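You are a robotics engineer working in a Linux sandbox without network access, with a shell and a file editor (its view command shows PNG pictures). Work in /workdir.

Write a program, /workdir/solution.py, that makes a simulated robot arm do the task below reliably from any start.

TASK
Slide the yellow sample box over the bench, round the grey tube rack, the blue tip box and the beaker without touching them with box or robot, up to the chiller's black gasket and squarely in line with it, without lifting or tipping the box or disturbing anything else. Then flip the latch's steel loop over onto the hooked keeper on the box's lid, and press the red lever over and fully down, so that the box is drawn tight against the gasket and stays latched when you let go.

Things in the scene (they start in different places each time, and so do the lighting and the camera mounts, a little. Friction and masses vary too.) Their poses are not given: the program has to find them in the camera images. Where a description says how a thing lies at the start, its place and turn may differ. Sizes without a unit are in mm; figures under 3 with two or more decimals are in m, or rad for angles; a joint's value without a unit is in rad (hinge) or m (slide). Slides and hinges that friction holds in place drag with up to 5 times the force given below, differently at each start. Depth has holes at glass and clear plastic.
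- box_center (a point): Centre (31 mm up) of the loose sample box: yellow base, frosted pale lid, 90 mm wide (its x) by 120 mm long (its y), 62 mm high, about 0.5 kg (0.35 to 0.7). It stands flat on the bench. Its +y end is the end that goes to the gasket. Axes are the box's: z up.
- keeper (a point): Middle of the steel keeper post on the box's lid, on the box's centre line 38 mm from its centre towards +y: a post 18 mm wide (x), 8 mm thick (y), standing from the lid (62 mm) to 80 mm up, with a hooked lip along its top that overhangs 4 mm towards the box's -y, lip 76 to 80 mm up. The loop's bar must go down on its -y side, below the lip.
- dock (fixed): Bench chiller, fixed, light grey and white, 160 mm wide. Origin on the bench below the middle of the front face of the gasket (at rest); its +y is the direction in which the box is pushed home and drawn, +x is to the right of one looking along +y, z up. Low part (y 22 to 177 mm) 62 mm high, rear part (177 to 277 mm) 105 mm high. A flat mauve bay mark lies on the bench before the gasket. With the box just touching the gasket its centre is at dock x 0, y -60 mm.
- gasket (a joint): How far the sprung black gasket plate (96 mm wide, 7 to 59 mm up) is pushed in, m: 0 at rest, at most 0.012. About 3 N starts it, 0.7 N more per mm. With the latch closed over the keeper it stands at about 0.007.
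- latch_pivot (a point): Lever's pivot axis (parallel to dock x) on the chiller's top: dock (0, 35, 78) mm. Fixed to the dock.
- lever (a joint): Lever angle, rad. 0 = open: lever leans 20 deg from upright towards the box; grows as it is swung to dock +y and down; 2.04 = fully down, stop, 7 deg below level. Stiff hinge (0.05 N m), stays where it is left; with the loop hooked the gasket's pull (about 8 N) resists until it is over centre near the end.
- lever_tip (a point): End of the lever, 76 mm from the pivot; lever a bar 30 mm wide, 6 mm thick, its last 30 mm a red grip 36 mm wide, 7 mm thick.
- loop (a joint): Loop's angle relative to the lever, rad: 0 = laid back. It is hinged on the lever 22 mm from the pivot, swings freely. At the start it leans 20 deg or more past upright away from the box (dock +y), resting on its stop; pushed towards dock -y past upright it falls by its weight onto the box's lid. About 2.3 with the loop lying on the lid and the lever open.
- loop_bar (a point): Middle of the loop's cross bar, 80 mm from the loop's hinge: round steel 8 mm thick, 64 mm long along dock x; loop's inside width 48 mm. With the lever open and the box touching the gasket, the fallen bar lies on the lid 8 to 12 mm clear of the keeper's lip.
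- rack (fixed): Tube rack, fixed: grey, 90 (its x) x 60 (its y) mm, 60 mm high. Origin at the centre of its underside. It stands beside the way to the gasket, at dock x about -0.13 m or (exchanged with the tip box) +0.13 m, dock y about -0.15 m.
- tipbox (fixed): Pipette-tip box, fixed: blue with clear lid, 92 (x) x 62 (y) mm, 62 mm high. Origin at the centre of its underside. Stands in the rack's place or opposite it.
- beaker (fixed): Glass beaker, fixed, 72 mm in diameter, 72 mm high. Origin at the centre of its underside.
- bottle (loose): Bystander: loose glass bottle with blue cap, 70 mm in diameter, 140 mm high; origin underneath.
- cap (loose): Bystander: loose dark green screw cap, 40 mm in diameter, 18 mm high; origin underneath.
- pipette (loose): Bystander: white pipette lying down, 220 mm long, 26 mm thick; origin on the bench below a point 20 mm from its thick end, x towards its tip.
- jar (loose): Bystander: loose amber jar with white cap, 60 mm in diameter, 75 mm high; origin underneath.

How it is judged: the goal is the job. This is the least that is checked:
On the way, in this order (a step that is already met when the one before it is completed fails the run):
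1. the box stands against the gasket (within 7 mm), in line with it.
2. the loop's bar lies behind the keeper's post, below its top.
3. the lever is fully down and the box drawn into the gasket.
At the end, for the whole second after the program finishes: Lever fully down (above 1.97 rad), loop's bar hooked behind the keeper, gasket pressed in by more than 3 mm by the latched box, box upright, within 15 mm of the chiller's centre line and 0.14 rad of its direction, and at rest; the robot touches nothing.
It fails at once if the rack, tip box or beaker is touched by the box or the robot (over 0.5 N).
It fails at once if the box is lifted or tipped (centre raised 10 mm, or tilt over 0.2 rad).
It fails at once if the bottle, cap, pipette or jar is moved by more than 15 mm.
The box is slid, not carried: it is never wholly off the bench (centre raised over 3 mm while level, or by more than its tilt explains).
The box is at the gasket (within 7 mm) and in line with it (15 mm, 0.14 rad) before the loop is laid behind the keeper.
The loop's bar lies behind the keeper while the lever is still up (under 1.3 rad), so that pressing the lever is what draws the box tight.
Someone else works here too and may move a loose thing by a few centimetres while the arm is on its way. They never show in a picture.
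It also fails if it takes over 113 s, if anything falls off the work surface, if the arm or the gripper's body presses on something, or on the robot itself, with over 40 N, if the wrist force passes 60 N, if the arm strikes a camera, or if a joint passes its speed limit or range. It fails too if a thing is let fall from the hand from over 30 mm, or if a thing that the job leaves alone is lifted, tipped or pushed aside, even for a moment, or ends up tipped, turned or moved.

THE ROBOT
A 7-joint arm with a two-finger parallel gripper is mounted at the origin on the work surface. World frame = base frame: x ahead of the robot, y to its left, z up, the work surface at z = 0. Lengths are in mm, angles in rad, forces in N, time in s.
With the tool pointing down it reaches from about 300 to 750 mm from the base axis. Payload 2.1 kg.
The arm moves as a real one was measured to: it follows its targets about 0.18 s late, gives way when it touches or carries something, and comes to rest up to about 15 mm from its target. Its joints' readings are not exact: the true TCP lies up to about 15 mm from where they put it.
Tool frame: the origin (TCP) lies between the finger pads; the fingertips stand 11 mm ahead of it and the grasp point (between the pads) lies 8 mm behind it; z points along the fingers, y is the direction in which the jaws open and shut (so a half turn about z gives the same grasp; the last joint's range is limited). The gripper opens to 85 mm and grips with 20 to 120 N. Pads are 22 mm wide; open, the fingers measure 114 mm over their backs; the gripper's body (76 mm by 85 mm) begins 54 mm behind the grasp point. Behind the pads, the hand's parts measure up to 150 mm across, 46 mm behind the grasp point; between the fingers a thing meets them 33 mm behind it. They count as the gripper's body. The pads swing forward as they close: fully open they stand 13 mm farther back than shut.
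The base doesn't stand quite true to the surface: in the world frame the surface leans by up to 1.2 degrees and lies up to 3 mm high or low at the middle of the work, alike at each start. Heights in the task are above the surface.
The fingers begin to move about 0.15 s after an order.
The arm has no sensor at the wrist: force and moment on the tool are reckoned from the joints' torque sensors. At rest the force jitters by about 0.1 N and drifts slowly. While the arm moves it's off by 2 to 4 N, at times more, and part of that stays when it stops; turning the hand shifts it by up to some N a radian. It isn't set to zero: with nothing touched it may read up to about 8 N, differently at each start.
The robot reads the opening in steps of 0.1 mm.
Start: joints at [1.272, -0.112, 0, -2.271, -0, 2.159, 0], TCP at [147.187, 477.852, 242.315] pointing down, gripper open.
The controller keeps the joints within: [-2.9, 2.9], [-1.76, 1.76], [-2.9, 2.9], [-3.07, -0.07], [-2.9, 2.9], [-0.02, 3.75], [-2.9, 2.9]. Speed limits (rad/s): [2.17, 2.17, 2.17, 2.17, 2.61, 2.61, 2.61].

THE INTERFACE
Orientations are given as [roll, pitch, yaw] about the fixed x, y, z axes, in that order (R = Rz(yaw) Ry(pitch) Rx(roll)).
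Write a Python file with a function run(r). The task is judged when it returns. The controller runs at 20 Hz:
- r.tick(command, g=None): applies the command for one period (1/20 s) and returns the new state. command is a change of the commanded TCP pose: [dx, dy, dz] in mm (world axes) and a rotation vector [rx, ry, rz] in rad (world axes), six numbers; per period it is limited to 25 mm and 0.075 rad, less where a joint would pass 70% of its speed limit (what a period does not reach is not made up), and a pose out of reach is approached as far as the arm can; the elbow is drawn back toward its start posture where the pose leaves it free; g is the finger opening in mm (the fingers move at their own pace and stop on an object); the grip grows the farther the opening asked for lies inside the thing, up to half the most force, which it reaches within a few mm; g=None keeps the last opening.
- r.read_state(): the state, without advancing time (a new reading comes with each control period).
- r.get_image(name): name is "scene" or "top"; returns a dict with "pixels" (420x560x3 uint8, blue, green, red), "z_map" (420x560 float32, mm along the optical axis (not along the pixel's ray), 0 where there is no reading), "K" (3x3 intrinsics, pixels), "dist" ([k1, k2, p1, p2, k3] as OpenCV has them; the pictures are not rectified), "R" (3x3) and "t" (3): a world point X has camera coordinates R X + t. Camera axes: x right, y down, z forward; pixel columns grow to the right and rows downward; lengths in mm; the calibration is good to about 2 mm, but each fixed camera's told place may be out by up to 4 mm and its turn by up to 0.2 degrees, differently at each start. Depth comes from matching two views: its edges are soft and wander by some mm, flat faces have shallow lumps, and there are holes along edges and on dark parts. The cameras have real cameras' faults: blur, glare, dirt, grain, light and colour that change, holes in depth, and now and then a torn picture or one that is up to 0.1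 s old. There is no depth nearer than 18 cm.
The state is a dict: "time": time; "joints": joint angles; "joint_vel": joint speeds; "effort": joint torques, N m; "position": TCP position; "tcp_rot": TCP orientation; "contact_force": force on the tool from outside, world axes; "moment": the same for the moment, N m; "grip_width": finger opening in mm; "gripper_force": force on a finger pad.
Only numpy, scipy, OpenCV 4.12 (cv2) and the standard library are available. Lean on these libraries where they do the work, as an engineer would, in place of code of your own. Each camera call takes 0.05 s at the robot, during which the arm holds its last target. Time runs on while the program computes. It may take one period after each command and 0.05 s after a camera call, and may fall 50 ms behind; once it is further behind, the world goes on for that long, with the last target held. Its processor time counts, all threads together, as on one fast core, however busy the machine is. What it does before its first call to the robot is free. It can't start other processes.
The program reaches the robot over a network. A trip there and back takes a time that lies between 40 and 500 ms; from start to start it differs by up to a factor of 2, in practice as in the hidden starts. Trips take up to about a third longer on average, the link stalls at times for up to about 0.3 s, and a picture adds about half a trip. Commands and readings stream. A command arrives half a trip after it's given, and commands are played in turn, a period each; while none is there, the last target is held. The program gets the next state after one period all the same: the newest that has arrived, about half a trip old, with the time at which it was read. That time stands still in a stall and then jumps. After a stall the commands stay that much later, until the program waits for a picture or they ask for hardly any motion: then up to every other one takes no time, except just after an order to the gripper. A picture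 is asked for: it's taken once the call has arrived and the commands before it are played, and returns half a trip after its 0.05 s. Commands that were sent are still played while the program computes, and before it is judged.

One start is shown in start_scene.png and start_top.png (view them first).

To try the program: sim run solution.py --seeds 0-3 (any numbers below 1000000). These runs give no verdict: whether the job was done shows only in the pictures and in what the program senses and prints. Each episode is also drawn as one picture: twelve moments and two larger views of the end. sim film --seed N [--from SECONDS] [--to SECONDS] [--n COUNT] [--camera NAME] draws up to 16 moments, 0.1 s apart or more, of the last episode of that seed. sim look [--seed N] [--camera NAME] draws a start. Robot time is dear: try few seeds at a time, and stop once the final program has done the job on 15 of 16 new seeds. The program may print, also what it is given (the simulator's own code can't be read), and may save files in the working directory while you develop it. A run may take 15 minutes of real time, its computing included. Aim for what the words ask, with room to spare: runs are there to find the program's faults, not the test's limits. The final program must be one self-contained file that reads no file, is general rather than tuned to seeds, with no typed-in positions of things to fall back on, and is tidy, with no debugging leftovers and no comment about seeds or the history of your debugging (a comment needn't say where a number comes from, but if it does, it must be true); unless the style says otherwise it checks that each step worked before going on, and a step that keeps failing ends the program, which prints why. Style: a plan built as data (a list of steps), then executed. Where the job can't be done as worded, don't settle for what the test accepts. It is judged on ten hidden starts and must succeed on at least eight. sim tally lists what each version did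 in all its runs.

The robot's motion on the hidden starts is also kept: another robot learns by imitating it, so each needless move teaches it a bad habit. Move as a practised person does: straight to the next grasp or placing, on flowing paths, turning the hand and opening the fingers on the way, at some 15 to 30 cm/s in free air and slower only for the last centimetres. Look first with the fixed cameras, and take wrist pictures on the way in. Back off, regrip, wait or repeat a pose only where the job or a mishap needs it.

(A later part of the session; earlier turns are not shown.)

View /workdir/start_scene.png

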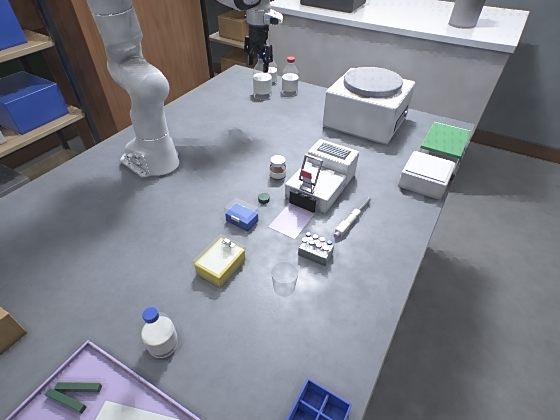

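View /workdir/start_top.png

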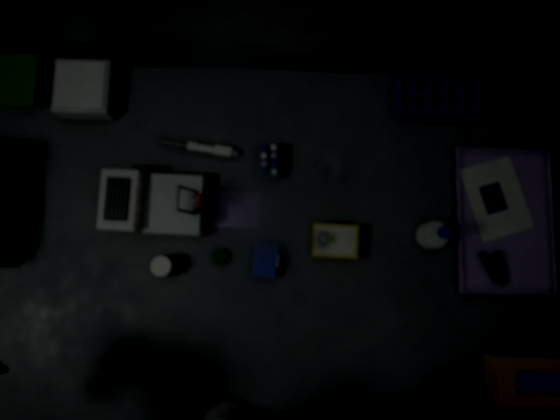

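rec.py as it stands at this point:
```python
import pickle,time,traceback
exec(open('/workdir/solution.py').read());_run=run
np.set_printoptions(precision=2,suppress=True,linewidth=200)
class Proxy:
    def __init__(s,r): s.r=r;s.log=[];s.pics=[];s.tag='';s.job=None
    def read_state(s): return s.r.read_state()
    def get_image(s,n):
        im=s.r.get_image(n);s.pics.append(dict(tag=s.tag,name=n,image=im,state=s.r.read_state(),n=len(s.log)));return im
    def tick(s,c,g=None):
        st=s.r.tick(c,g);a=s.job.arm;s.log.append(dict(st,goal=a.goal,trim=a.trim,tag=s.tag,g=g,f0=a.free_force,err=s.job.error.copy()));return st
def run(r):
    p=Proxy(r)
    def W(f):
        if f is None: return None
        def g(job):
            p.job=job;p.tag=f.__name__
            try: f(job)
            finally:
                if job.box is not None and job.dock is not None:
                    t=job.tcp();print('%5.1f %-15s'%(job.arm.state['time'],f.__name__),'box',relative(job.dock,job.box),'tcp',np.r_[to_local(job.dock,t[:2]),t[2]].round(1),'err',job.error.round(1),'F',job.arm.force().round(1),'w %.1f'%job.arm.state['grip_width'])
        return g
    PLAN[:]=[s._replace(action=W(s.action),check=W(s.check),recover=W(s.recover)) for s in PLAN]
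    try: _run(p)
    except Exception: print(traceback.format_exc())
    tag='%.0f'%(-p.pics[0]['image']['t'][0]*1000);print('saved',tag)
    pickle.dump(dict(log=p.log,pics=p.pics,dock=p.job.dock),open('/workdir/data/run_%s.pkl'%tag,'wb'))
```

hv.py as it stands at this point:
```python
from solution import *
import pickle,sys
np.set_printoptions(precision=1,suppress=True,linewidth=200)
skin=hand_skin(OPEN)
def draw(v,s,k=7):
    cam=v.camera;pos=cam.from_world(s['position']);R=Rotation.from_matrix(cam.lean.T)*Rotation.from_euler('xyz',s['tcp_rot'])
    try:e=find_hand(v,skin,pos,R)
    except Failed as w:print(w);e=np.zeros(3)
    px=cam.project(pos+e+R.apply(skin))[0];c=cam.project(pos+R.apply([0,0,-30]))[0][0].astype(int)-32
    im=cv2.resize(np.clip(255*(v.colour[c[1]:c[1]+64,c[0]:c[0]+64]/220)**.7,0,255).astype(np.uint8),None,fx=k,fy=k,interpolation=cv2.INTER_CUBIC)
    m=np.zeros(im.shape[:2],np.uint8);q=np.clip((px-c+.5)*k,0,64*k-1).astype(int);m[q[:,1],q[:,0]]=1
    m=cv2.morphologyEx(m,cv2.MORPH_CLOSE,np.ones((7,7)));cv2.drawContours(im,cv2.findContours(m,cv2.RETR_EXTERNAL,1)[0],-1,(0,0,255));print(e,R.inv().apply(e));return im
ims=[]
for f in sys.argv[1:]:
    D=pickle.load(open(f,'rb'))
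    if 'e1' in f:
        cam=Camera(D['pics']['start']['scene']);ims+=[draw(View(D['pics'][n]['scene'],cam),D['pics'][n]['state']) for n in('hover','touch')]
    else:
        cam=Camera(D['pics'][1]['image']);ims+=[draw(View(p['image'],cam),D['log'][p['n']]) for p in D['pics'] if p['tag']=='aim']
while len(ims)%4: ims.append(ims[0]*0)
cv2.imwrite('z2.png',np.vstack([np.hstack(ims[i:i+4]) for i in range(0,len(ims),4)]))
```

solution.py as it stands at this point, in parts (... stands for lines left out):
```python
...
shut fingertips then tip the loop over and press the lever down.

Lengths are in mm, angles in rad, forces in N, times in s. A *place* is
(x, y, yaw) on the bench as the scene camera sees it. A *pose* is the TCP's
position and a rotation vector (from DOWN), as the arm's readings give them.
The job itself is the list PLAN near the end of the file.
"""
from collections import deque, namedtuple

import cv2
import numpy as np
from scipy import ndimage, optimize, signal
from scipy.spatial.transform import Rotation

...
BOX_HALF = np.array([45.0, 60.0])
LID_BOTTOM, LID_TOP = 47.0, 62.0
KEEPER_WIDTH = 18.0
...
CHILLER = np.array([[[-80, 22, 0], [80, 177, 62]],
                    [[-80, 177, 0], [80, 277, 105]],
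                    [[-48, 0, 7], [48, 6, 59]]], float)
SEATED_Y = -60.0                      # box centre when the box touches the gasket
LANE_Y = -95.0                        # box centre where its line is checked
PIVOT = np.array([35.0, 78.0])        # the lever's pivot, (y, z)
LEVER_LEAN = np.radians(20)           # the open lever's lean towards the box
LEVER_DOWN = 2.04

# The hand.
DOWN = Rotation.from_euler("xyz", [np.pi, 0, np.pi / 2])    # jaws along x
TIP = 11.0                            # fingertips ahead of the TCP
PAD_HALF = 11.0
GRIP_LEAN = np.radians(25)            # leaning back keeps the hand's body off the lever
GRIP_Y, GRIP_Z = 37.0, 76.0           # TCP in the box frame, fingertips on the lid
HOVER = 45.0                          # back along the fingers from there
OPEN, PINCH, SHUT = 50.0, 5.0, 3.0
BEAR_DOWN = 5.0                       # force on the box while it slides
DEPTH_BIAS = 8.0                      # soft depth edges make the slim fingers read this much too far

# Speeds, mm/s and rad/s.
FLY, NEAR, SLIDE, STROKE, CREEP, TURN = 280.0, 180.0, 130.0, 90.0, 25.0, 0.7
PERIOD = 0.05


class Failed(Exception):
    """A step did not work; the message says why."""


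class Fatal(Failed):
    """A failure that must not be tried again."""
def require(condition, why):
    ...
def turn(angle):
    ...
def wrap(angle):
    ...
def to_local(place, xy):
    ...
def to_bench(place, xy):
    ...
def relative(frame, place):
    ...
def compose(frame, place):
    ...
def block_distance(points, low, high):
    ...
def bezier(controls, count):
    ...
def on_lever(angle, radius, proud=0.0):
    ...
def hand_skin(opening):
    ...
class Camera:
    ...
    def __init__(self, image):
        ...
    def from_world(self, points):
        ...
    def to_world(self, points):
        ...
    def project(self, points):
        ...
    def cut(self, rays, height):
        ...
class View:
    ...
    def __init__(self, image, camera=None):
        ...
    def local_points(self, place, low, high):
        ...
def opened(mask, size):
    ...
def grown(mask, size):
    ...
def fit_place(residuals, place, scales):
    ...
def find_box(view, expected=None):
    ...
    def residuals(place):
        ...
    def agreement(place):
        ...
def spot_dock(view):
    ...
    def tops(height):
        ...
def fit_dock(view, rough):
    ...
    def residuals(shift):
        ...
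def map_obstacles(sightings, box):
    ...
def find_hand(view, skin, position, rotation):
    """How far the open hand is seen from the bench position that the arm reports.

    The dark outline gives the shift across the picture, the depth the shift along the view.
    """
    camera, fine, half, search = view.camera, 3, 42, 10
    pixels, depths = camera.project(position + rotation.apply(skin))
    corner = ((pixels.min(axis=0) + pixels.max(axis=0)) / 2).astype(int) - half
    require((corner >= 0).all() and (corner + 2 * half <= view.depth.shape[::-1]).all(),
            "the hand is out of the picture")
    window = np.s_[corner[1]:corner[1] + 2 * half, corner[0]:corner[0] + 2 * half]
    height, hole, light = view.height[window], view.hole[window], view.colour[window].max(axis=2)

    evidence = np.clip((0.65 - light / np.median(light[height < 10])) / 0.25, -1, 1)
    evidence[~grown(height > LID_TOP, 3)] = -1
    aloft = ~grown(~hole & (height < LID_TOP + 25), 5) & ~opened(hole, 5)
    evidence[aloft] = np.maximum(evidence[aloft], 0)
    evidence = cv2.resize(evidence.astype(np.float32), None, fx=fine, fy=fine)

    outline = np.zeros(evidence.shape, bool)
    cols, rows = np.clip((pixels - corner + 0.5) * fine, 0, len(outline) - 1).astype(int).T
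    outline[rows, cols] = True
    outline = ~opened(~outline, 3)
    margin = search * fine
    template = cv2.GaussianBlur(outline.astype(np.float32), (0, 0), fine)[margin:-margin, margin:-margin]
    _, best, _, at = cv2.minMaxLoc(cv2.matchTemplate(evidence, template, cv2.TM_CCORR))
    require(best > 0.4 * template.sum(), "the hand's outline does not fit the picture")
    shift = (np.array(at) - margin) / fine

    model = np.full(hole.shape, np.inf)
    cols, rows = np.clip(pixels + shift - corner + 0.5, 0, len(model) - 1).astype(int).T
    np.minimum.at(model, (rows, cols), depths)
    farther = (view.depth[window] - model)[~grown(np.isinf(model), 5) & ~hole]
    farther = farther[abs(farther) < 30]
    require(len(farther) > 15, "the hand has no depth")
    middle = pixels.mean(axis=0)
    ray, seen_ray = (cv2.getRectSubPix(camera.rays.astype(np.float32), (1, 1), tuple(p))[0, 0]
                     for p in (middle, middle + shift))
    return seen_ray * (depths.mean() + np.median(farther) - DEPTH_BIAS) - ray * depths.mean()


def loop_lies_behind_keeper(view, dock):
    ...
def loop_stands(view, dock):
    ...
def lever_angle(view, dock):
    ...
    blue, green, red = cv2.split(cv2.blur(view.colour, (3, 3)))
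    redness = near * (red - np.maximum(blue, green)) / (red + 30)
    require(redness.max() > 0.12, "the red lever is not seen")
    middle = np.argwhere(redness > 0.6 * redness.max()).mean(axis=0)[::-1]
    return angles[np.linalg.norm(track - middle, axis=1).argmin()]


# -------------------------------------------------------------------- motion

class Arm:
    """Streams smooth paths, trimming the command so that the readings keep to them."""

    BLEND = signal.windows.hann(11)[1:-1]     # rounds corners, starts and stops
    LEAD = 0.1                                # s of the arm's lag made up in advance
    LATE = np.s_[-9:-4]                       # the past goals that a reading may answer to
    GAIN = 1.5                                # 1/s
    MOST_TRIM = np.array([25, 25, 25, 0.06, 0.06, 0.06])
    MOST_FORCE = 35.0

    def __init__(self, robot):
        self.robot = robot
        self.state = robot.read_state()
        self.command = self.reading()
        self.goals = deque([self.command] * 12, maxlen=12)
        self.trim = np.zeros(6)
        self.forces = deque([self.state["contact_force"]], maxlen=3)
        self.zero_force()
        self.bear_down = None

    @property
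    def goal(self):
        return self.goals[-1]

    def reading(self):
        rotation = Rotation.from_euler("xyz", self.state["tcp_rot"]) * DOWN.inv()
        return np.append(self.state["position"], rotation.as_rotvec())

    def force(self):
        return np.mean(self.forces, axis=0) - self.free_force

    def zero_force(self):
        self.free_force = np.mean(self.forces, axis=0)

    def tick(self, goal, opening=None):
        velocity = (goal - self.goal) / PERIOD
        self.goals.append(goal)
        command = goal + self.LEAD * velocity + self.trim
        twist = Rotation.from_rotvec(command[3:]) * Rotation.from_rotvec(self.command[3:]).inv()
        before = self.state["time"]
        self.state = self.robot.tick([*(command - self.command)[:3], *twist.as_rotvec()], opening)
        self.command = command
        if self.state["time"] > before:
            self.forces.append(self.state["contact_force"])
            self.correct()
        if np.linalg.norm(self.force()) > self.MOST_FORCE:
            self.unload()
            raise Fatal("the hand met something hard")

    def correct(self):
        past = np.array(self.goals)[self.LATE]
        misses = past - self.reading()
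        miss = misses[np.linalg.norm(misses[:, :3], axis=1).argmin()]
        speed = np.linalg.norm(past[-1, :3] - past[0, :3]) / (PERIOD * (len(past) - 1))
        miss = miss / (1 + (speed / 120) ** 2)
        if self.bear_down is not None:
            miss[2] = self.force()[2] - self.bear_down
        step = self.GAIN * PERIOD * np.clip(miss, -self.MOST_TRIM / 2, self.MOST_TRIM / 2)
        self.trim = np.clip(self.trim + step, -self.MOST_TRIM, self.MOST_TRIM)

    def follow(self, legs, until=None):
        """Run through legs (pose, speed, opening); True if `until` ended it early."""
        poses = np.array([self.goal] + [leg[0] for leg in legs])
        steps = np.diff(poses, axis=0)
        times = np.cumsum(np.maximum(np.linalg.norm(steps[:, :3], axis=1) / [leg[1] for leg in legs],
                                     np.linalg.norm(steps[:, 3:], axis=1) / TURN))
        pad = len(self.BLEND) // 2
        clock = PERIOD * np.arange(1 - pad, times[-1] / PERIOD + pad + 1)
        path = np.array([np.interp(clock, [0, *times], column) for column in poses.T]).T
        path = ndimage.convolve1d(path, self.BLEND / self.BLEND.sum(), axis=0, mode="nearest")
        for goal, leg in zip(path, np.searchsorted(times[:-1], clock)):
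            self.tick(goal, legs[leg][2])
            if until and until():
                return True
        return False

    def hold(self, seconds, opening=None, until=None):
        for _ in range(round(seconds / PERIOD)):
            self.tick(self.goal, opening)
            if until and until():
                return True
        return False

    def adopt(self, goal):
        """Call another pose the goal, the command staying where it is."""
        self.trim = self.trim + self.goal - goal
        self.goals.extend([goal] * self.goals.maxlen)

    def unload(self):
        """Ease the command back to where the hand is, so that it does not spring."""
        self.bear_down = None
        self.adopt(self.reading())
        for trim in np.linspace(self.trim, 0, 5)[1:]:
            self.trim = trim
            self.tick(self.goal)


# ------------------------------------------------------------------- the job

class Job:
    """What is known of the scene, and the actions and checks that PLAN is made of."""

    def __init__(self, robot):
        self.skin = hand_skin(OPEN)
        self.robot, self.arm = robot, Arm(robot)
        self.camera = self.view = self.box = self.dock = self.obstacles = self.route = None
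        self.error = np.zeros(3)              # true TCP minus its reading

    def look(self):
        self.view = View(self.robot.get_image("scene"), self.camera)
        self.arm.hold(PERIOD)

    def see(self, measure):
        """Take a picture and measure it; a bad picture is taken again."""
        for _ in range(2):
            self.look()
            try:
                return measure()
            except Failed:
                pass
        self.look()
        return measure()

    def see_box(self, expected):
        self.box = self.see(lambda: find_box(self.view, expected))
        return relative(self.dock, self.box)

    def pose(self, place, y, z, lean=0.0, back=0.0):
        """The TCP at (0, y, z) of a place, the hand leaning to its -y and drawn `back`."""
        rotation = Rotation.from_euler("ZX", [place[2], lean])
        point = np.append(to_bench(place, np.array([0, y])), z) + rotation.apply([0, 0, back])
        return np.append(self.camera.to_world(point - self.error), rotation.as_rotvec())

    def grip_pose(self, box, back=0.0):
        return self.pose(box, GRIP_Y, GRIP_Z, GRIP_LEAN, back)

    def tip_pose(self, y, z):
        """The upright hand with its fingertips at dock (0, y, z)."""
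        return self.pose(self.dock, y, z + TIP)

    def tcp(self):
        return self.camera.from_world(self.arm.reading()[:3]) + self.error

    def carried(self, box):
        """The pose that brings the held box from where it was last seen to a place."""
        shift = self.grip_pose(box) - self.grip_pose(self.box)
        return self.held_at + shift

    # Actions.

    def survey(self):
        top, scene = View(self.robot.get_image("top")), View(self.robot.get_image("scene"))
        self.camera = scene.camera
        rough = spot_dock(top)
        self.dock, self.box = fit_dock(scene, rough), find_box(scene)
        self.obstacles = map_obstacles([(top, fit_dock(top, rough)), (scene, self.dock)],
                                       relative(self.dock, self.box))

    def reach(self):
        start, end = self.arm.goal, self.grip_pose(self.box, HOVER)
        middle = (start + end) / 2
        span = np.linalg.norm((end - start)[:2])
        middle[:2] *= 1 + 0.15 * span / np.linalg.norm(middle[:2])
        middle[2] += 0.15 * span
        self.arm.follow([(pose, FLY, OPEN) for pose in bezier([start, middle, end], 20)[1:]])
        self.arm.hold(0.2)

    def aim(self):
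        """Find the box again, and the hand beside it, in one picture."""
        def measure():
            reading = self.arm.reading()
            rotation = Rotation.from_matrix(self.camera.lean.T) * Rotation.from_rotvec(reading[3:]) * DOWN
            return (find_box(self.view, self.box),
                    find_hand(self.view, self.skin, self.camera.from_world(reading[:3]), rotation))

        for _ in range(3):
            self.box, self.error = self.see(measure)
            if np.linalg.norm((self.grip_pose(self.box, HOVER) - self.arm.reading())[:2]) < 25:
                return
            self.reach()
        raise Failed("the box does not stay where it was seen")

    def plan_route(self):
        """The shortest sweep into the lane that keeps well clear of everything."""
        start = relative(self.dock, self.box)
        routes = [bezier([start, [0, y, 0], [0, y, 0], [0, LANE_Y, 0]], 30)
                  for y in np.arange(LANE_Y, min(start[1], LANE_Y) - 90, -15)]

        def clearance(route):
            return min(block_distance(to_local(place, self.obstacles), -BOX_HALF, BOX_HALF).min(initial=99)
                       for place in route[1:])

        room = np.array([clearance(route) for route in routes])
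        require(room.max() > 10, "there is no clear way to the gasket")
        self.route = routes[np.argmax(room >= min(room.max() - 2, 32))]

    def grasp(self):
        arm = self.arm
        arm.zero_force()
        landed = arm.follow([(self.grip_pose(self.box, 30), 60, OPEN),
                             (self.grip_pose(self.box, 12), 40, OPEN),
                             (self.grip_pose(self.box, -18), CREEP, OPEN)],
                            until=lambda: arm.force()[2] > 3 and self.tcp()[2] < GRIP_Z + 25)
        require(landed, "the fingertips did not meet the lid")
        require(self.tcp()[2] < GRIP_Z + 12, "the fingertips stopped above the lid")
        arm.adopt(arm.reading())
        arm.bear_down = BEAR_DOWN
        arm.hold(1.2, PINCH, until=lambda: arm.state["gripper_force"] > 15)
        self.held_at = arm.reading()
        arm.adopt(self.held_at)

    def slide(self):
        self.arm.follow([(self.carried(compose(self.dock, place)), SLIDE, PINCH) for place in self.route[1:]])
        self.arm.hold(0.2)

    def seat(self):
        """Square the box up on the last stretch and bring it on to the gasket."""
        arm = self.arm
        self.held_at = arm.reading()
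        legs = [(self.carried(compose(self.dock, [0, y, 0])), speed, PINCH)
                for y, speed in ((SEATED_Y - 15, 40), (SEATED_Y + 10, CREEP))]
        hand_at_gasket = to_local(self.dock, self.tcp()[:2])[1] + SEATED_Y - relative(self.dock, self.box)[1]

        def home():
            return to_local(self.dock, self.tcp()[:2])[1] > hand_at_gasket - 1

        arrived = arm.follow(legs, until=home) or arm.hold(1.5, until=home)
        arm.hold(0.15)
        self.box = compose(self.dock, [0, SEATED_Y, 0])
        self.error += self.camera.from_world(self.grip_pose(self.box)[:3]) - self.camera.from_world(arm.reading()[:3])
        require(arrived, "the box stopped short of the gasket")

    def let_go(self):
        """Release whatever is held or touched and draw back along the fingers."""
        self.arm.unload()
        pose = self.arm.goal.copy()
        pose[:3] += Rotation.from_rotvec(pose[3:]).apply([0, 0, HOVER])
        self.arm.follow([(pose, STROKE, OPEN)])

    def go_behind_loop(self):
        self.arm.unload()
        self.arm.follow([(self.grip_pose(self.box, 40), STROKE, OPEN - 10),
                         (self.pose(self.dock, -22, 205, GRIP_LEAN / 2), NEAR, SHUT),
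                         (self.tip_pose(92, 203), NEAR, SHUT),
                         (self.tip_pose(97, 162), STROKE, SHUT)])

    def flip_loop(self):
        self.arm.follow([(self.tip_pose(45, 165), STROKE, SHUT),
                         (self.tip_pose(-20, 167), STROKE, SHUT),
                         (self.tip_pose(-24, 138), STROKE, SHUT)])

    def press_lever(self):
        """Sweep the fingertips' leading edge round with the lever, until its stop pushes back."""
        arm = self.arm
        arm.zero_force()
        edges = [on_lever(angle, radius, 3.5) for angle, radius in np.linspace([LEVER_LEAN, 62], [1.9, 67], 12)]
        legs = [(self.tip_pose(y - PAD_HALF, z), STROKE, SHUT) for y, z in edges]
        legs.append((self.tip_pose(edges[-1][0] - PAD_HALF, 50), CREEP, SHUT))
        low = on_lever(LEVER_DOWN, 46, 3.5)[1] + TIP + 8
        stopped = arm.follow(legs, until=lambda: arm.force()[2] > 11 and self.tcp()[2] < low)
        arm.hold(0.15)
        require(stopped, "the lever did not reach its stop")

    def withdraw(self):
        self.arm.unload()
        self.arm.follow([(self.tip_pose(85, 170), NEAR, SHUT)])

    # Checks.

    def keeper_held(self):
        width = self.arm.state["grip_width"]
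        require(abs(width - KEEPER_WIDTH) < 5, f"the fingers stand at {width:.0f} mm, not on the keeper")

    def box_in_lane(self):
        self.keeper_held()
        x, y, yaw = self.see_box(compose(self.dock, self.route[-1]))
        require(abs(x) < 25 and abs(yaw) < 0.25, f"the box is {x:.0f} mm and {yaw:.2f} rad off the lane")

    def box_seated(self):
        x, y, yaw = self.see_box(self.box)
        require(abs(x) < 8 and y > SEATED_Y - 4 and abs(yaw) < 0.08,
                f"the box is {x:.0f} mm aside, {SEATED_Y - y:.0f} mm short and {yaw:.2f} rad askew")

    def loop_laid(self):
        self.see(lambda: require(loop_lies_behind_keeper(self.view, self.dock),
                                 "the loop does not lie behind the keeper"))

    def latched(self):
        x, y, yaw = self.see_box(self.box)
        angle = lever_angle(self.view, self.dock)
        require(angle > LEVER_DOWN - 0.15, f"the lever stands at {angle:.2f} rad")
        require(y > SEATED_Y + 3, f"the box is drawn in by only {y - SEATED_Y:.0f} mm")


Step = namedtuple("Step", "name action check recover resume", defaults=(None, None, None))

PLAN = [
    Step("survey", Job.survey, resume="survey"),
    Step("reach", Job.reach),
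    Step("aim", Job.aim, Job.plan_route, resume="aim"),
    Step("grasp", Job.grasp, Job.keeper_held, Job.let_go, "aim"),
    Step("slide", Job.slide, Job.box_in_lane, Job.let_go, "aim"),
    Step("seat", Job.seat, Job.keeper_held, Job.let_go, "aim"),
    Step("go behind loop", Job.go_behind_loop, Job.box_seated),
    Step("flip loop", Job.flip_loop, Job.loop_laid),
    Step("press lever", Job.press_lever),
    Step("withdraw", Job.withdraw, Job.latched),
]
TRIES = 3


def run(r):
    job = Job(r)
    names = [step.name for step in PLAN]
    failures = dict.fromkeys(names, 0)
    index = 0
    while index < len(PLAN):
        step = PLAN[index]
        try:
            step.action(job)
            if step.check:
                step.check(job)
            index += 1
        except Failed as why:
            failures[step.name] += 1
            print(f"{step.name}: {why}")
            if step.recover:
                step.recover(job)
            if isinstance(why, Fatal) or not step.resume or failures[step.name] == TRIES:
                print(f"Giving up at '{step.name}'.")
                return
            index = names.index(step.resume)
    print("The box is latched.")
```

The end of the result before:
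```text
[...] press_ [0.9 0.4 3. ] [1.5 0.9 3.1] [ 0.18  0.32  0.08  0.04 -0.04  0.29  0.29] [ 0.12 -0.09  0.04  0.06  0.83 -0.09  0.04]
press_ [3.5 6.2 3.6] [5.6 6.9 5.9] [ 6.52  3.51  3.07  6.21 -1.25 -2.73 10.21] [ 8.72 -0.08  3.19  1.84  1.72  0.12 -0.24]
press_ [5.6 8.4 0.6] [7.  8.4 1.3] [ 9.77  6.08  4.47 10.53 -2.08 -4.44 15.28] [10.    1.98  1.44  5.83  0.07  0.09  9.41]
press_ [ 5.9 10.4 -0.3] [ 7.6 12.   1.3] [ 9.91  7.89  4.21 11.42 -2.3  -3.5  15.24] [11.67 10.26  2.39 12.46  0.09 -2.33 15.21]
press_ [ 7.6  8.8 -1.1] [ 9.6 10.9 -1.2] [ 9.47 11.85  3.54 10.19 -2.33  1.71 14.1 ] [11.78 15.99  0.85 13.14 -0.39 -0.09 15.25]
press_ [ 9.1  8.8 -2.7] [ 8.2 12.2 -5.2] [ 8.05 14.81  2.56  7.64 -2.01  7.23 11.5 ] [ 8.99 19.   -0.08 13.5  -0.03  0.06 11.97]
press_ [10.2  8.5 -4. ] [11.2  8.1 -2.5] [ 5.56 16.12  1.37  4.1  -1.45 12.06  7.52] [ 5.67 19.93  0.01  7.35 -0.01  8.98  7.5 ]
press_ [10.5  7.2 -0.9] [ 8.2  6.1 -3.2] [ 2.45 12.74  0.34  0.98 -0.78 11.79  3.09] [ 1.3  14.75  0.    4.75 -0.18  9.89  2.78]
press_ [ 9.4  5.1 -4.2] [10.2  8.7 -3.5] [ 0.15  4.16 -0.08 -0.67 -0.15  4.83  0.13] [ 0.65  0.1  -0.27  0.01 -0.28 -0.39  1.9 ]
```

```bash
cd /workdir; python3 - <<'E'
s=open('solution.py').read()
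s=s.replace("np.radians(25)            # leaning","np.radians(20)            # leaning").replace("GRIP_Y, GRIP_Z = 37.0, 76.0","GRIP_Y, GRIP_Z = 36.5, 76.0")
s=s.replace("OPEN, PINCH, SHUT = 50.0, 5.0, 3.0","OPEN, LOOSE, SHUT = 50.0, 26.0, 4.0   # finger openings; SHUT also pinches the keeper")
s=s.replace("\nDEPTH_BIAS = 8.0                      # soft depth edges make the slim fingers read this much too far","").replace(" - DEPTH_BIAS)",")")
s=s.replace('''    require(best > 0.4 * template.sum(), "the hand's outline does not fit the picture")
''','''    weight = cv2.matchTemplate(abs(evidence), template, cv2.TM_CCORR)[at[::-1]]
    require(best > max(0.6 * weight, 60 * fine ** 2), "the hand's outline does not fit the picture")
''')
s=s[:s.index("# -------------------------------------------------------------------- motion")]+'''# -------------------------------------------------------------------- motion

Leg = namedtuple("Leg", "pose speed opening")


class Arm:
    """Streams smooth paths, trimming the command so that the readings keep to them."""

    BLEND = signal.windows.hann(11)[1:-1]     # rounds corners, starts and stops
    LEAD = 0.1                                # s of the arm's lag made up in advance
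    LATE = np.s_[-9:-4]                       # the past goals that a reading may answer to
    GAIN = 1.5                                # 1/s
    MOST_TRIM = np.array([25, 25, 25, 0.06, 0.06, 0.06])
    MOST_FORCE = 35.0

    def __init__(self, robot):
        self.robot = robot
        self.state = robot.read_state()
        self.command = self.reading()
        self.goals = deque([self.command] * 12, maxlen=12)
        self.trim = np.zeros(6)
        self.forces = deque([self.state["contact_force"]], maxlen=3)
        self.free_force = self.forces[0]
        self.bear_down = None                 # if set, this force is held in place of the height

    @property
    def goal(self):
        return self.goals[-1]

    def reading(self):
        rotation = Rotation.from_euler("xyz", self.state["tcp_rot"]) * DOWN.inv()
        return np.append(self.state["position"], rotation.as_rotvec())

    def force(self):
        return np.mean(self.forces, axis=0) - self.free_force

    def zero_force(self):
        self.free_force = np.mean(self.forces, axis=0)

    def photograph(self, name):
        """A picture, and the pose that the arm reported about when it was taken."""
        before = self.reading()
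        image = self.robot.get_image(name)
        self.state = self.robot.read_state()
        self.adopt(self.goal)
        return image, 0.25 * before + 0.75 * self.reading()

    def tick(self, goal, opening=None):
        velocity = (goal - self.goal) / PERIOD
        self.goals.append(goal)
        command = goal + self.LEAD * velocity + self.trim
        twist = Rotation.from_rotvec(command[3:]) * Rotation.from_rotvec(self.command[3:]).inv()
        before = self.state["time"]
        self.state = self.robot.tick([*(command - self.command)[:3], *twist.as_rotvec()], opening)
        self.command = command
        if self.state["time"] > before:
            self.forces.append(self.state["contact_force"])
            self.correct()

    def correct(self):
        """Integrate the miss from the path, the less the faster the arm goes."""
        past = np.array(self.goals)[self.LATE]
        misses = past - self.reading()
        miss = misses[np.linalg.norm(misses[:, :3], axis=1).argmin()]
        speed = np.linalg.norm(past[-1, :3] - past[0, :3]) / (PERIOD * (len(past) - 1))
        miss = miss / (1 + (speed / 150) ** 2)
        if self.bear_down is not None:
            miss[2] = self.force()[2] - self.bear_down
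        step = self.GAIN * PERIOD * np.clip(miss, -self.MOST_TRIM / 2, self.MOST_TRIM / 2)
        self.trim = np.clip(self.trim + step, -self.MOST_TRIM, self.MOST_TRIM)

    def play(self, goals, openings, until):
        for goal, opening in zip(goals, openings):
            self.tick(goal, opening)
            if np.linalg.norm(self.force()) > self.MOST_FORCE:
                raise Fatal("the hand met something hard")
            if until and until():
                return True
        return False

    def follow(self, legs, until=None):
        """Run through the legs in one sweep; True if `until` ended it early."""
        poses = np.array([self.goal] + [leg.pose for leg in legs])
        steps = np.diff(poses, axis=0)
        times = np.cumsum(np.maximum(np.linalg.norm(steps[:, :3], axis=1) / [leg.speed for leg in legs],
                                     np.linalg.norm(steps[:, 3:], axis=1) / TURN))
        pad = len(self.BLEND) // 2
        clock = PERIOD * np.arange(1 - pad, times[-1] / PERIOD + pad + 1)
        path = np.array([np.interp(clock, [0, *times], column) for column in poses.T]).T
        path = ndimage.convolve1d(path, self.BLEND / self.BLEND.sum(), axis=0, mode="nearest")
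        return self.play(path, [legs[i].opening for i in np.searchsorted(times[:-1], clock)], until)

    def hold(self, seconds, opening=None, until=None):
        count = round(seconds / PERIOD)
        return self.play([self.goal] * count, [opening] * count, until)

    def adopt(self, goal):
        """Call another pose the goal, the command staying where it is."""
        self.trim = self.trim + self.goal - goal
        self.goals.extend([goal] * self.goals.maxlen)

    def change_course(self):
        """Drop the level trim: the joints' friction that it made up for turns with the motion."""
        self.adopt(self.goal + self.trim * [1, 1, 0, 0, 0, 0])

    def unload(self):
        """Ease the command back to where the hand is, so that it does not spring."""
        self.bear_down = None
        self.adopt(self.reading())
        for trim in np.linspace(self.trim, 0, 5)[1:]:
            self.trim = trim
            self.tick(self.goal)


# ------------------------------------------------------------------- the job

class Job:
    """What is known of the scene, and the actions and checks that PLAN is made of."""

    def __init__(self, robot):
        self.skin = hand_skin(OPEN)
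        self.arm = Arm(robot)
        self.camera = self.view = self.box = self.dock = self.obstacles = self.route = None
        self.seen_at = self.held_at = None    # the arm's pose at the last picture, and with the box at self.box
        self.error = np.zeros(3)              # true TCP minus its reading

    def see(self, measure):
        """Take a picture and measure it; one that cannot be measured is taken once more."""
        for last in (False, True):
            image, self.seen_at = self.arm.photograph("scene")
            self.view = View(image, self.camera)
            try:
                return measure()
            except Failed:
                if last:
                    raise

    def see_box(self, expected):
        self.box = self.see(lambda: find_box(self.view, expected))
        return relative(self.dock, self.box)

    def pose(self, place, y, z, lean=0.0, back=0.0):
        """The TCP at (0, y, z) of a place, the hand leaning to its -y and drawn `back`."""
        rotation = Rotation.from_euler("ZX", [place[2], lean])
        point = np.append(to_bench(place, np.array([0, y])), z) + rotation.apply([0, 0, back])
        return np.append(self.camera.to_world(point - self.error), rotation.as_rotvec())

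    def grip_pose(self, box, back=0.0):
        return self.pose(box, GRIP_Y, GRIP_Z, GRIP_LEAN, back)

    def tip_leg(self, y, z, speed):
        """A leg that ends with the shut, upright fingers' tips at dock (0, y, z)."""
        return Leg(self.pose(self.dock, y, z + TIP), speed, SHUT)

    def slide_leg(self, place, speed):
        """A leg that ends with the held box at a place in the dock frame."""
        shift = self.grip_pose(compose(self.dock, place)) - self.grip_pose(self.box)
        return Leg(self.held_at + shift, speed, SHUT)

    def tcp(self):
        """The true TCP in the dock frame."""
        point = self.camera.from_world(self.arm.reading()[:3]) + self.error
        return np.append(to_local(self.dock, point[:2]), point[2])

    # Actions.

    def survey(self):
        top, scene = (View(self.arm.photograph(name)[0]) for name in ("top", "scene"))
        self.camera = scene.camera
        rough = spot_dock(top)
        self.dock, self.box = fit_dock(scene, rough), find_box(scene)
        self.obstacles = map_obstacles([(top, fit_dock(top, rough)), (scene, self.dock)],
                                       relative(self.dock, self.box))

    def reach(self):
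        """Sweep to just above the keeper, bowing up and away from the base."""
        start, end = self.arm.goal, self.grip_pose(self.box, HOVER)
        middle = (start + end) / 2
        bow = 0.15 * np.linalg.norm((end - start)[:2])
        middle[:3] += bow * np.append(middle[:2] / np.linalg.norm(middle[:2]), 1)
        self.arm.follow([Leg(pose, min(FLY, STROKE + 2 * np.linalg.norm((end - pose)[:3])), OPEN)
                         for pose in bezier([start, middle, end], 30)[1:]])
        self.arm.hold(SETTLE)

    def aim(self):
        """Find the box again, and the hand above it, in one picture."""
        def measure():
            position = self.camera.from_world(self.seen_at[:3])
            rotation = Rotation.from_matrix(self.camera.lean.T) * Rotation.from_rotvec(self.seen_at[3:]) * DOWN
            return find_box(self.view, self.box), find_hand(self.view, self.skin, position, rotation)

        self.box, self.error = self.see(measure)

    def plan_route(self):
        """The most direct sweep into the lane that has about as much room as any."""
        start = relative(self.dock, self.box)
        routes = [bezier([start, [0, y, 0], [0, y, 0], [0, LANE_Y, 0]], 30)[1:]
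                  for y in np.arange(LANE_Y, min(start[1], LANE_Y) - 90, -15)]
        gaps = np.array([[block_distance(to_local(place, self.obstacles), -BOX_HALF, BOX_HALF).min(initial=60)
                          for place in route] for route in routes])
        room = gaps.min(axis=1)
        require(room.max() > 10, "there is no clear way to the gasket")
        self.route = routes[np.argmax(room > room.max() - 2)]

    def grasp(self):
        """Come down astride the keeper until the fingertips feel the lid, and pinch."""
        arm = self.arm
        arm.zero_force()
        legs = [Leg(self.grip_pose(self.box, back), speed, OPEN)
                for back, speed in ((HOVER - 8, STROKE), (12, 2 * CREEP), (-22, CREEP))]
        landed = arm.follow(legs, until=lambda: arm.force()[2] > 3 and self.tcp()[2] < GRIP_Z + 25)
        require(landed, "the fingertips did not meet the lid")
        arm.adopt(arm.reading())
        arm.bear_down = BEAR_DOWN
        arm.hold(1.2, SHUT, until=lambda: arm.state["gripper_force"] > 15)
        self.held_at = arm.reading()
        arm.adopt(self.held_at)

    def slide(self):
        self.arm.change_course()
        self.arm.follow([self.slide_leg(place, SLIDE) for place in self.route])
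        self.arm.hold(SETTLE)

    def seat(self):
        """Square the box up on the last stretch and bring it on to the gasket."""
        arm = self.arm
        arm.bear_down = BEAR_DOWN / 2
        self.held_at = self.seen_at
        legs = [self.slide_leg([0, SEATED_Y - 15, 0], 2 * CREEP), self.slide_leg([0, SEATED_Y + 12, 0], CREEP)]
        home = self.slide_leg([0, SEATED_Y - 1, 0], CREEP).pose

        def there():
            return (arm.reading() - home)[:2] @ turn(self.dock[2])[:, 1] > 0

        require(arm.follow(legs, until=there) or arm.hold(1.5, until=there), "the box stopped short of the gasket")
        arm.hold(SETTLE)
        # The held box is now at a known place, which tells where the hand truly is.
        self.box = compose(self.dock, [0, SEATED_Y, 0])
        self.error = self.error + (self.grip_pose(self.box) - arm.reading())[:3]

    def legs_behind_loop(self):
        return [self.tip_leg(92, 203, NEAR), self.tip_leg(96, 162, STROKE)]

    def go_behind_loop(self):
        """Let go, opening only a little so as not to drag the lid, and arch over the latch."""
        self.arm.unload()
        self.arm.follow([Leg(self.grip_pose(self.box, 35), STROKE, LOOSE),
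                         Leg(self.pose(self.dock, -24, 205, GRIP_LEAN / 2), NEAR, LOOSE),
                         *self.legs_behind_loop()])

    def flip_loop(self):
        """Draw the loop's bar past upright, carry on over the lever and drop before it."""
        self.arm.change_course()
        self.arm.follow([self.tip_leg(45, 165, STROKE), self.tip_leg(-20, 167, NEAR),
                         self.tip_leg(-24, 138, STROKE)])

    def press_lever(self):
        """Sweep the fingertips' leading edge round with the lever, until its stop pushes back."""
        arm = self.arm
        arm.zero_force()
        arm.change_course()
        edges = [on_lever(angle, radius, GRIP_HALF) for angle, radius in np.linspace([LEVER_LEAN, 62], [1.9, 67], 12)]
        legs = [self.tip_leg(y - PAD_HALF, z, STROKE) for y, z in edges]
        legs.append(self.tip_leg(edges[-1][0] - PAD_HALF, 50, CREEP))
        low = on_lever(LEVER_DOWN, 46, GRIP_HALF)[1] + TIP + 8
        stopped = arm.follow(legs, until=lambda: arm.force()[2] > 9 and self.tcp()[2] < low)
        require(stopped, "the lever did not reach its stop")

    def withdraw(self):
        self.arm.unload()
        self.arm.follow([self.tip_leg(self.tcp()[1], 175, NEAR)])

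    # Checks.

    def keeper_held(self):
        width = self.arm.state["grip_width"]
        require(abs(width - KEEPER_WIDTH) < 5, f"the fingers stand at {width:.0f} mm, not on the keeper")

    def box_in_lane(self):
        self.keeper_held()
        x, _, yaw = self.see_box(compose(self.dock, self.route[-1]))
        require(abs(x) < 25 and abs(yaw) < 0.25, f"the box is {x:.0f} mm and {yaw:.2f} rad off the lane")

    def box_seated(self):
        x, y, yaw = self.see_box(self.box)
        require(abs(x) < 8 and y > SEATED_Y - 5 and abs(yaw) < 0.08,
                f"the box is {x:.0f} mm aside, {SEATED_Y - y:.0f} mm short and {yaw:.2f} rad askew")

    def loop_laid(self):
        self.see(lambda: require(loop_lies_behind_keeper(self.view, self.dock),
                                 "the loop does not lie behind the keeper"))

    def latched(self):
        def measure():
            self.box = find_box(self.view, self.box)
            angle, drawn = lever_angle(self.view, self.dock), relative(self.dock, self.box)[1] - SEATED_Y
            require(angle > LEVER_DOWN - 0.12, f"the lever stands at {angle:.2f} rad")
            if drawn < 3:
                raise Fatal(f"the lever is down, but the box is drawn in by only {drawn:.0f} mm")

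        self.see(measure)

    # Ways back to a step that is to be tried again.

    def let_go(self):
        """Release whatever is held or touched and draw back along the fingers."""
        self.arm.unload()
        pose = self.arm.goal.copy()
        pose[:3] += Rotation.from_rotvec(pose[3:]).apply([0, 0, HOVER])
        self.arm.follow([Leg(pose, STROKE, OPEN)])
        self.arm.hold(SETTLE)

    def return_to_box(self):
        self.arm.follow([self.tip_leg(96, 205, NEAR), self.tip_leg(-50, 205, NEAR)])

    def return_behind_loop(self):
        self.arm.follow([self.tip_leg(-24, 205, NEAR), *self.legs_behind_loop()])
        if not self.see(lambda: loop_stands(self.view, self.dock)):
            raise Fatal("the loop has fallen, but not behind the keeper")

    def return_before_lever(self):
        self.arm.unload()
        self.arm.follow([self.tip_leg(self.tcp()[1] - 15, 180, NEAR), self.tip_leg(-24, 180, NEAR),
                         self.tip_leg(-24, 138, STROKE)])


# If a step's action or check fails, `recover` is run and the plan goes on from `resume`.
Step = namedtuple("Step", "name action check recover resume")

PLAN = [
    Step("survey", Job.survey, Job.plan_route, None, "survey"),
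    Step("reach", Job.reach, None, None, "reach"),
    Step("aim", Job.aim, Job.plan_route, None, "aim"),
    Step("grasp", Job.grasp, Job.keeper_held, Job.let_go, "aim"),
    Step("slide", Job.slide, Job.box_in_lane, Job.let_go, "aim"),
    Step("seat", Job.seat, Job.keeper_held, Job.let_go, "aim"),
    Step("go behind loop", Job.go_behind_loop, Job.box_seated, Job.return_to_box, "reach"),
    Step("flip loop", Job.flip_loop, Job.loop_laid, Job.return_behind_loop, "flip loop"),
    Step("press lever", Job.press_lever, None, Job.return_before_lever, "press lever"),
    Step("withdraw", Job.withdraw, Job.latched, Job.return_before_lever, "press lever"),
]
TRIES = 3


def execute(plan, job):
    names = [step.name for step in plan]
    failures = Counter()
    index = 0
    while index < len(plan):
        step = plan[index]
        try:
            step.action(job)
            if step.check:
                step.check(job)
            index += 1
        except Failed as why:
            failures[step.name] += 1
            if isinstance(why, Fatal) or failures[step.name] == TRIES:
                raise Fatal(f"{step.name}: {why}") from why
            print(f"{step.name}: {why}; trying again")
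            if step.recover:
                step.recover(job)
            index = names.index(step.resume)


def run(r):
    job = Job(r)
    try:
        execute(PLAN, job)
        print("The box is latched.")
    except Failed as why:
        print(f"Giving up: {why}")
        job.arm.unload()
        job.arm.hold(0.5, OPEN)
'''
s=s.replace("from collections import deque","from collections import Counter, deque").replace("PERIOD = 0.05\n","PERIOD = 0.05\nSETTLE = 0.2                          # for the arm to catch up with its path\n")
s=s.replace("LEVER_DOWN = 2.04\n","LEVER_DOWN = 2.04\nGRIP_HALF = 3.5                       # half the thickness of the lever's red grip\n").replace("GRIP_HALF","LEVER_HALF").replace("LEVER_HALF = 3.5                       #","LEVER_HALF = 3.5                      #")
open('solution.py','w').write(s)
s=open('rec.py').read()
s=s.replace("np.r_[to_local(job.dock,t[:2]),t[2]].round(1)","t.round(1)").replace("state=s.r.read_state(),","state=s.r.read_state(),before=s.log[-1] if s.log else None,")
s=s.replace("if job.box is not None and","if f.__name__=='latched': print('lever',lever_angle(job.view,job.dock))\n                if f.__name__ not in('keeper_held','plan_route','survey','withdraw','flip_loop','go_behind_loop','slide') and job.box is not None and")
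open('rec.py','w').write(s)
s=open('hv.py').read().replace("D['log'][p['n']]","dict(p['state'],position=.75*p['state']['position']+.25*p['before']['position'])");open('hv.py','w').write(s)
E
sim run rec.py --seeds 9,10,13
```

```text
seed 9: ran (24.97 s, 0.2 s of it while the program computed)
  peaks (forces smoothed over 0.04 s; joint_speed as a share of its limit): {'wrist_N': 21.95, 'joint_speed': 0.48}
  printed:
      4.8 reach           box [ -88.18 -323.01    0.19] tcp [ -93.6 -300.2  115.4] err [0. 0. 0.] F [-0.5  1.  -0.9] w 50.0
      5.4 aim             box [ -88.1  -323.32    0.19] tcp [ -90.3 -295.9  107. ] err [-4.8  6.3 -4.4] F [-0.5  1.  -0.9] w 50.0
      8.1 grasp           box [ -88.1  -323.32    0.19] tcp [ -90.5 -285.6   73.6] err [-4.8  6.3 -4.4] F [-0.6 -1.8  6.3] w 16.1
     11.3 box_in_lane     box [ 14.19 -91.77  -0.02] tcp [ 19.1 -51.2  73.8] err [-4.8  6.3 -4.4] F [ 0.3 -3.   7.7] w 16.1
     13.2 seat            box [  0. -60.   0.] tcp [ -0.  -23.5  75.9] err [-1.8  1.7 -2.2] F [ 0.7 -4.1  3.3] w 16.1
     16.4 box_seated      box [ -5.6  -60.16  -0.  ] tcp [ -5.  101.1 175.5] err [-1.8  1.7 -2.2] F [0.1 1.4 0.7] w 4.0
     18.7 loop_laid       box [ -5.6  -60.16  -0.  ] tcp [  0.7 -31.5 148.3] err [-1.8  1.7 -2.2] F [ 0.3 -1.8  0.4] w 4.0
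     21.8 press_lever     box [ -5.6  -60.16  -0.  ] tcp [-5.  96.9 87.4] err [-1.8  1.7 -2.2] F [-4.6 -0.5  9.6] w 4.0
    lever 1.9799999999999998
     23.5 latched         box [ -5.71 -53.96  -0.02] tcp [  0.4  98.6 189.8] err [-1.8  1.7 -2.2] F [-0.3  0.6 -2.7] w 4.0
    The box is latched.
    saved 97126
seed 10: ran (24.47 s, 0.22 s of it while the program computed)
  peaks (forces smoothed over 0.04 s; joint_speed as a share of its limit): {'wrist_N': 19.05, 'joint_speed': 0.56}
  printed:
      4.8 reach           box [ -90.56 -371.87    0.18] tcp [ -98.3 -343.4  117.8] err [0. 0. 0.] F [-1.6  0.4  0.1] w 50.0
      5.5 aim             box [ -90.08 -372.52    0.19] tcp [ -90.1 -346.4  103. ] err [-0.7  5.4 -6.9] F [-1.6  0.4  0.1] w 50.0
      8.0 grasp           box [ -90.08 -372.52    0.19] tcp [ -95.7 -333.5   72.9] err [-0.7  5.4 -6.9] F [ 0.1 -2.3  9.8] w 17.0
     11.4 box_in_lane     box [  0.18 -94.47  -0.01] tcp [  4.4 -52.   73.2] err [-0.7  5.4 -6.9] F [ 1.  -1.9  6.4] w 16.2
     13.3 seat            box [ -0. -60.   0.] tcp [ -0.  -23.5  75.9] err [-2.5 -1.1 -4.4] F [-0.3 -4.9  4.3] w 16.2
     16.5 box_seated      box [  0.46 -61.21   0.  ] tcp [ -3.8  93.8 170.3] err [-2.5 -1.1 -4.4] F [ 0.1 -1.   0.9] w 4.0
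     18.5 loop_laid       box [  0.46 -61.21   0.  ] tcp [ -0.2 -27.  150.3] err [-2.5 -1.1 -4.4] F [ 1.2 -1.1  0.3] w 4.0
     21.5 press_lever     box [  0.46 -61.21   0.  ] tcp [-2.8 89.7 87.9] err [-2.5 -1.1 -4.4] F [-4.2 -3.7  9.1] w 4.0
    lever 2.0199999999999996
     23.1 latched         box [ -0.08 -54.51   0.01] tcp [  0.6  90.3 187.4] err [-2.5 -1.1 -4.4] F [ 0.1  0.2 -1. ] w 4.0
    The box is latched.
    saved 137792
seed 13: ran (24.97 s, 0.22 s of it while the program computed)
  peaks (forces smoothed over 0.04 s; joint_speed as a share of its limit): {'wrist_N': 19.09, 'joint_speed': 0.57}
  printed:
      4.9 reach           box [-118.34 -322.91   -0.26] tcp [-115.3 -300.9  115.4] err [0. 0. 0.] F [0.9 0.3 0.5] w 50.0
      5.3 aim             box [-118.53 -322.92   -0.26] tcp [-114.2 -293.1  103.8] err [-4.4  6.1 -7.8] F [0.9 0.3 0.5] w 50.0
      8.1 grasp           box [-118.53 -322.92   -0.26] tcp [-102.5 -286.5   72.6] err [-4.4  6.1 -7.8] F [-2.1 -2.  14.4] w 17.0
     11.3 box_in_lane     box [ 14.82 -96.38  -0.02] tcp [ 19.2 -56.4  73.5] err [-4.4  6.1 -7.8] F [ 0.3 -3.2  7.4] w 16.2
     13.3 seat            box [ -0. -60.   0.] tcp [ -0.  -23.5  75.9] err [-2.4  1.4 -5.7] F [-1.3 -6.6  4.5] w 16.2
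     16.5 box_seated      box [ -6.86 -60.89  -0.01] tcp [ -4.7 102.  176.2] err [-2.4  1.4 -5.7] F [-0.2  1.1  1.5] w 4.0
     18.7 loop_laid       box [ -6.86 -60.89  -0.01] tcp [ -0.8 -27.  148.3] err [-2.4  1.4 -5.7] F [ 0.2 -0.5  1.6] w 4.0
     21.8 press_lever     box [ -6.86 -60.89  -0.01] tcp [-1.3 88.8 88.4] err [-2.4  1.4 -5.7] F [-1.5 -3.2  9.9] w 4.0
    lever 2.0199999999999996
     23.5 latched         box [ -6.75 -54.09  -0.01] tcp [  0.7  89.  189.9] err [-2.4  1.4 -5.7] F [ 0.5  0.9 -3.7] w 4.0
    The box is latched.
    saved 101205
seed 9 drawn, picture: /workdir/pics/film_26_9.png
seed 10 drawn, picture: /workdir/pics/film_26_10.png
seed 13 drawn, picture: /workdir/pics/film_26_13.png
3 run
```

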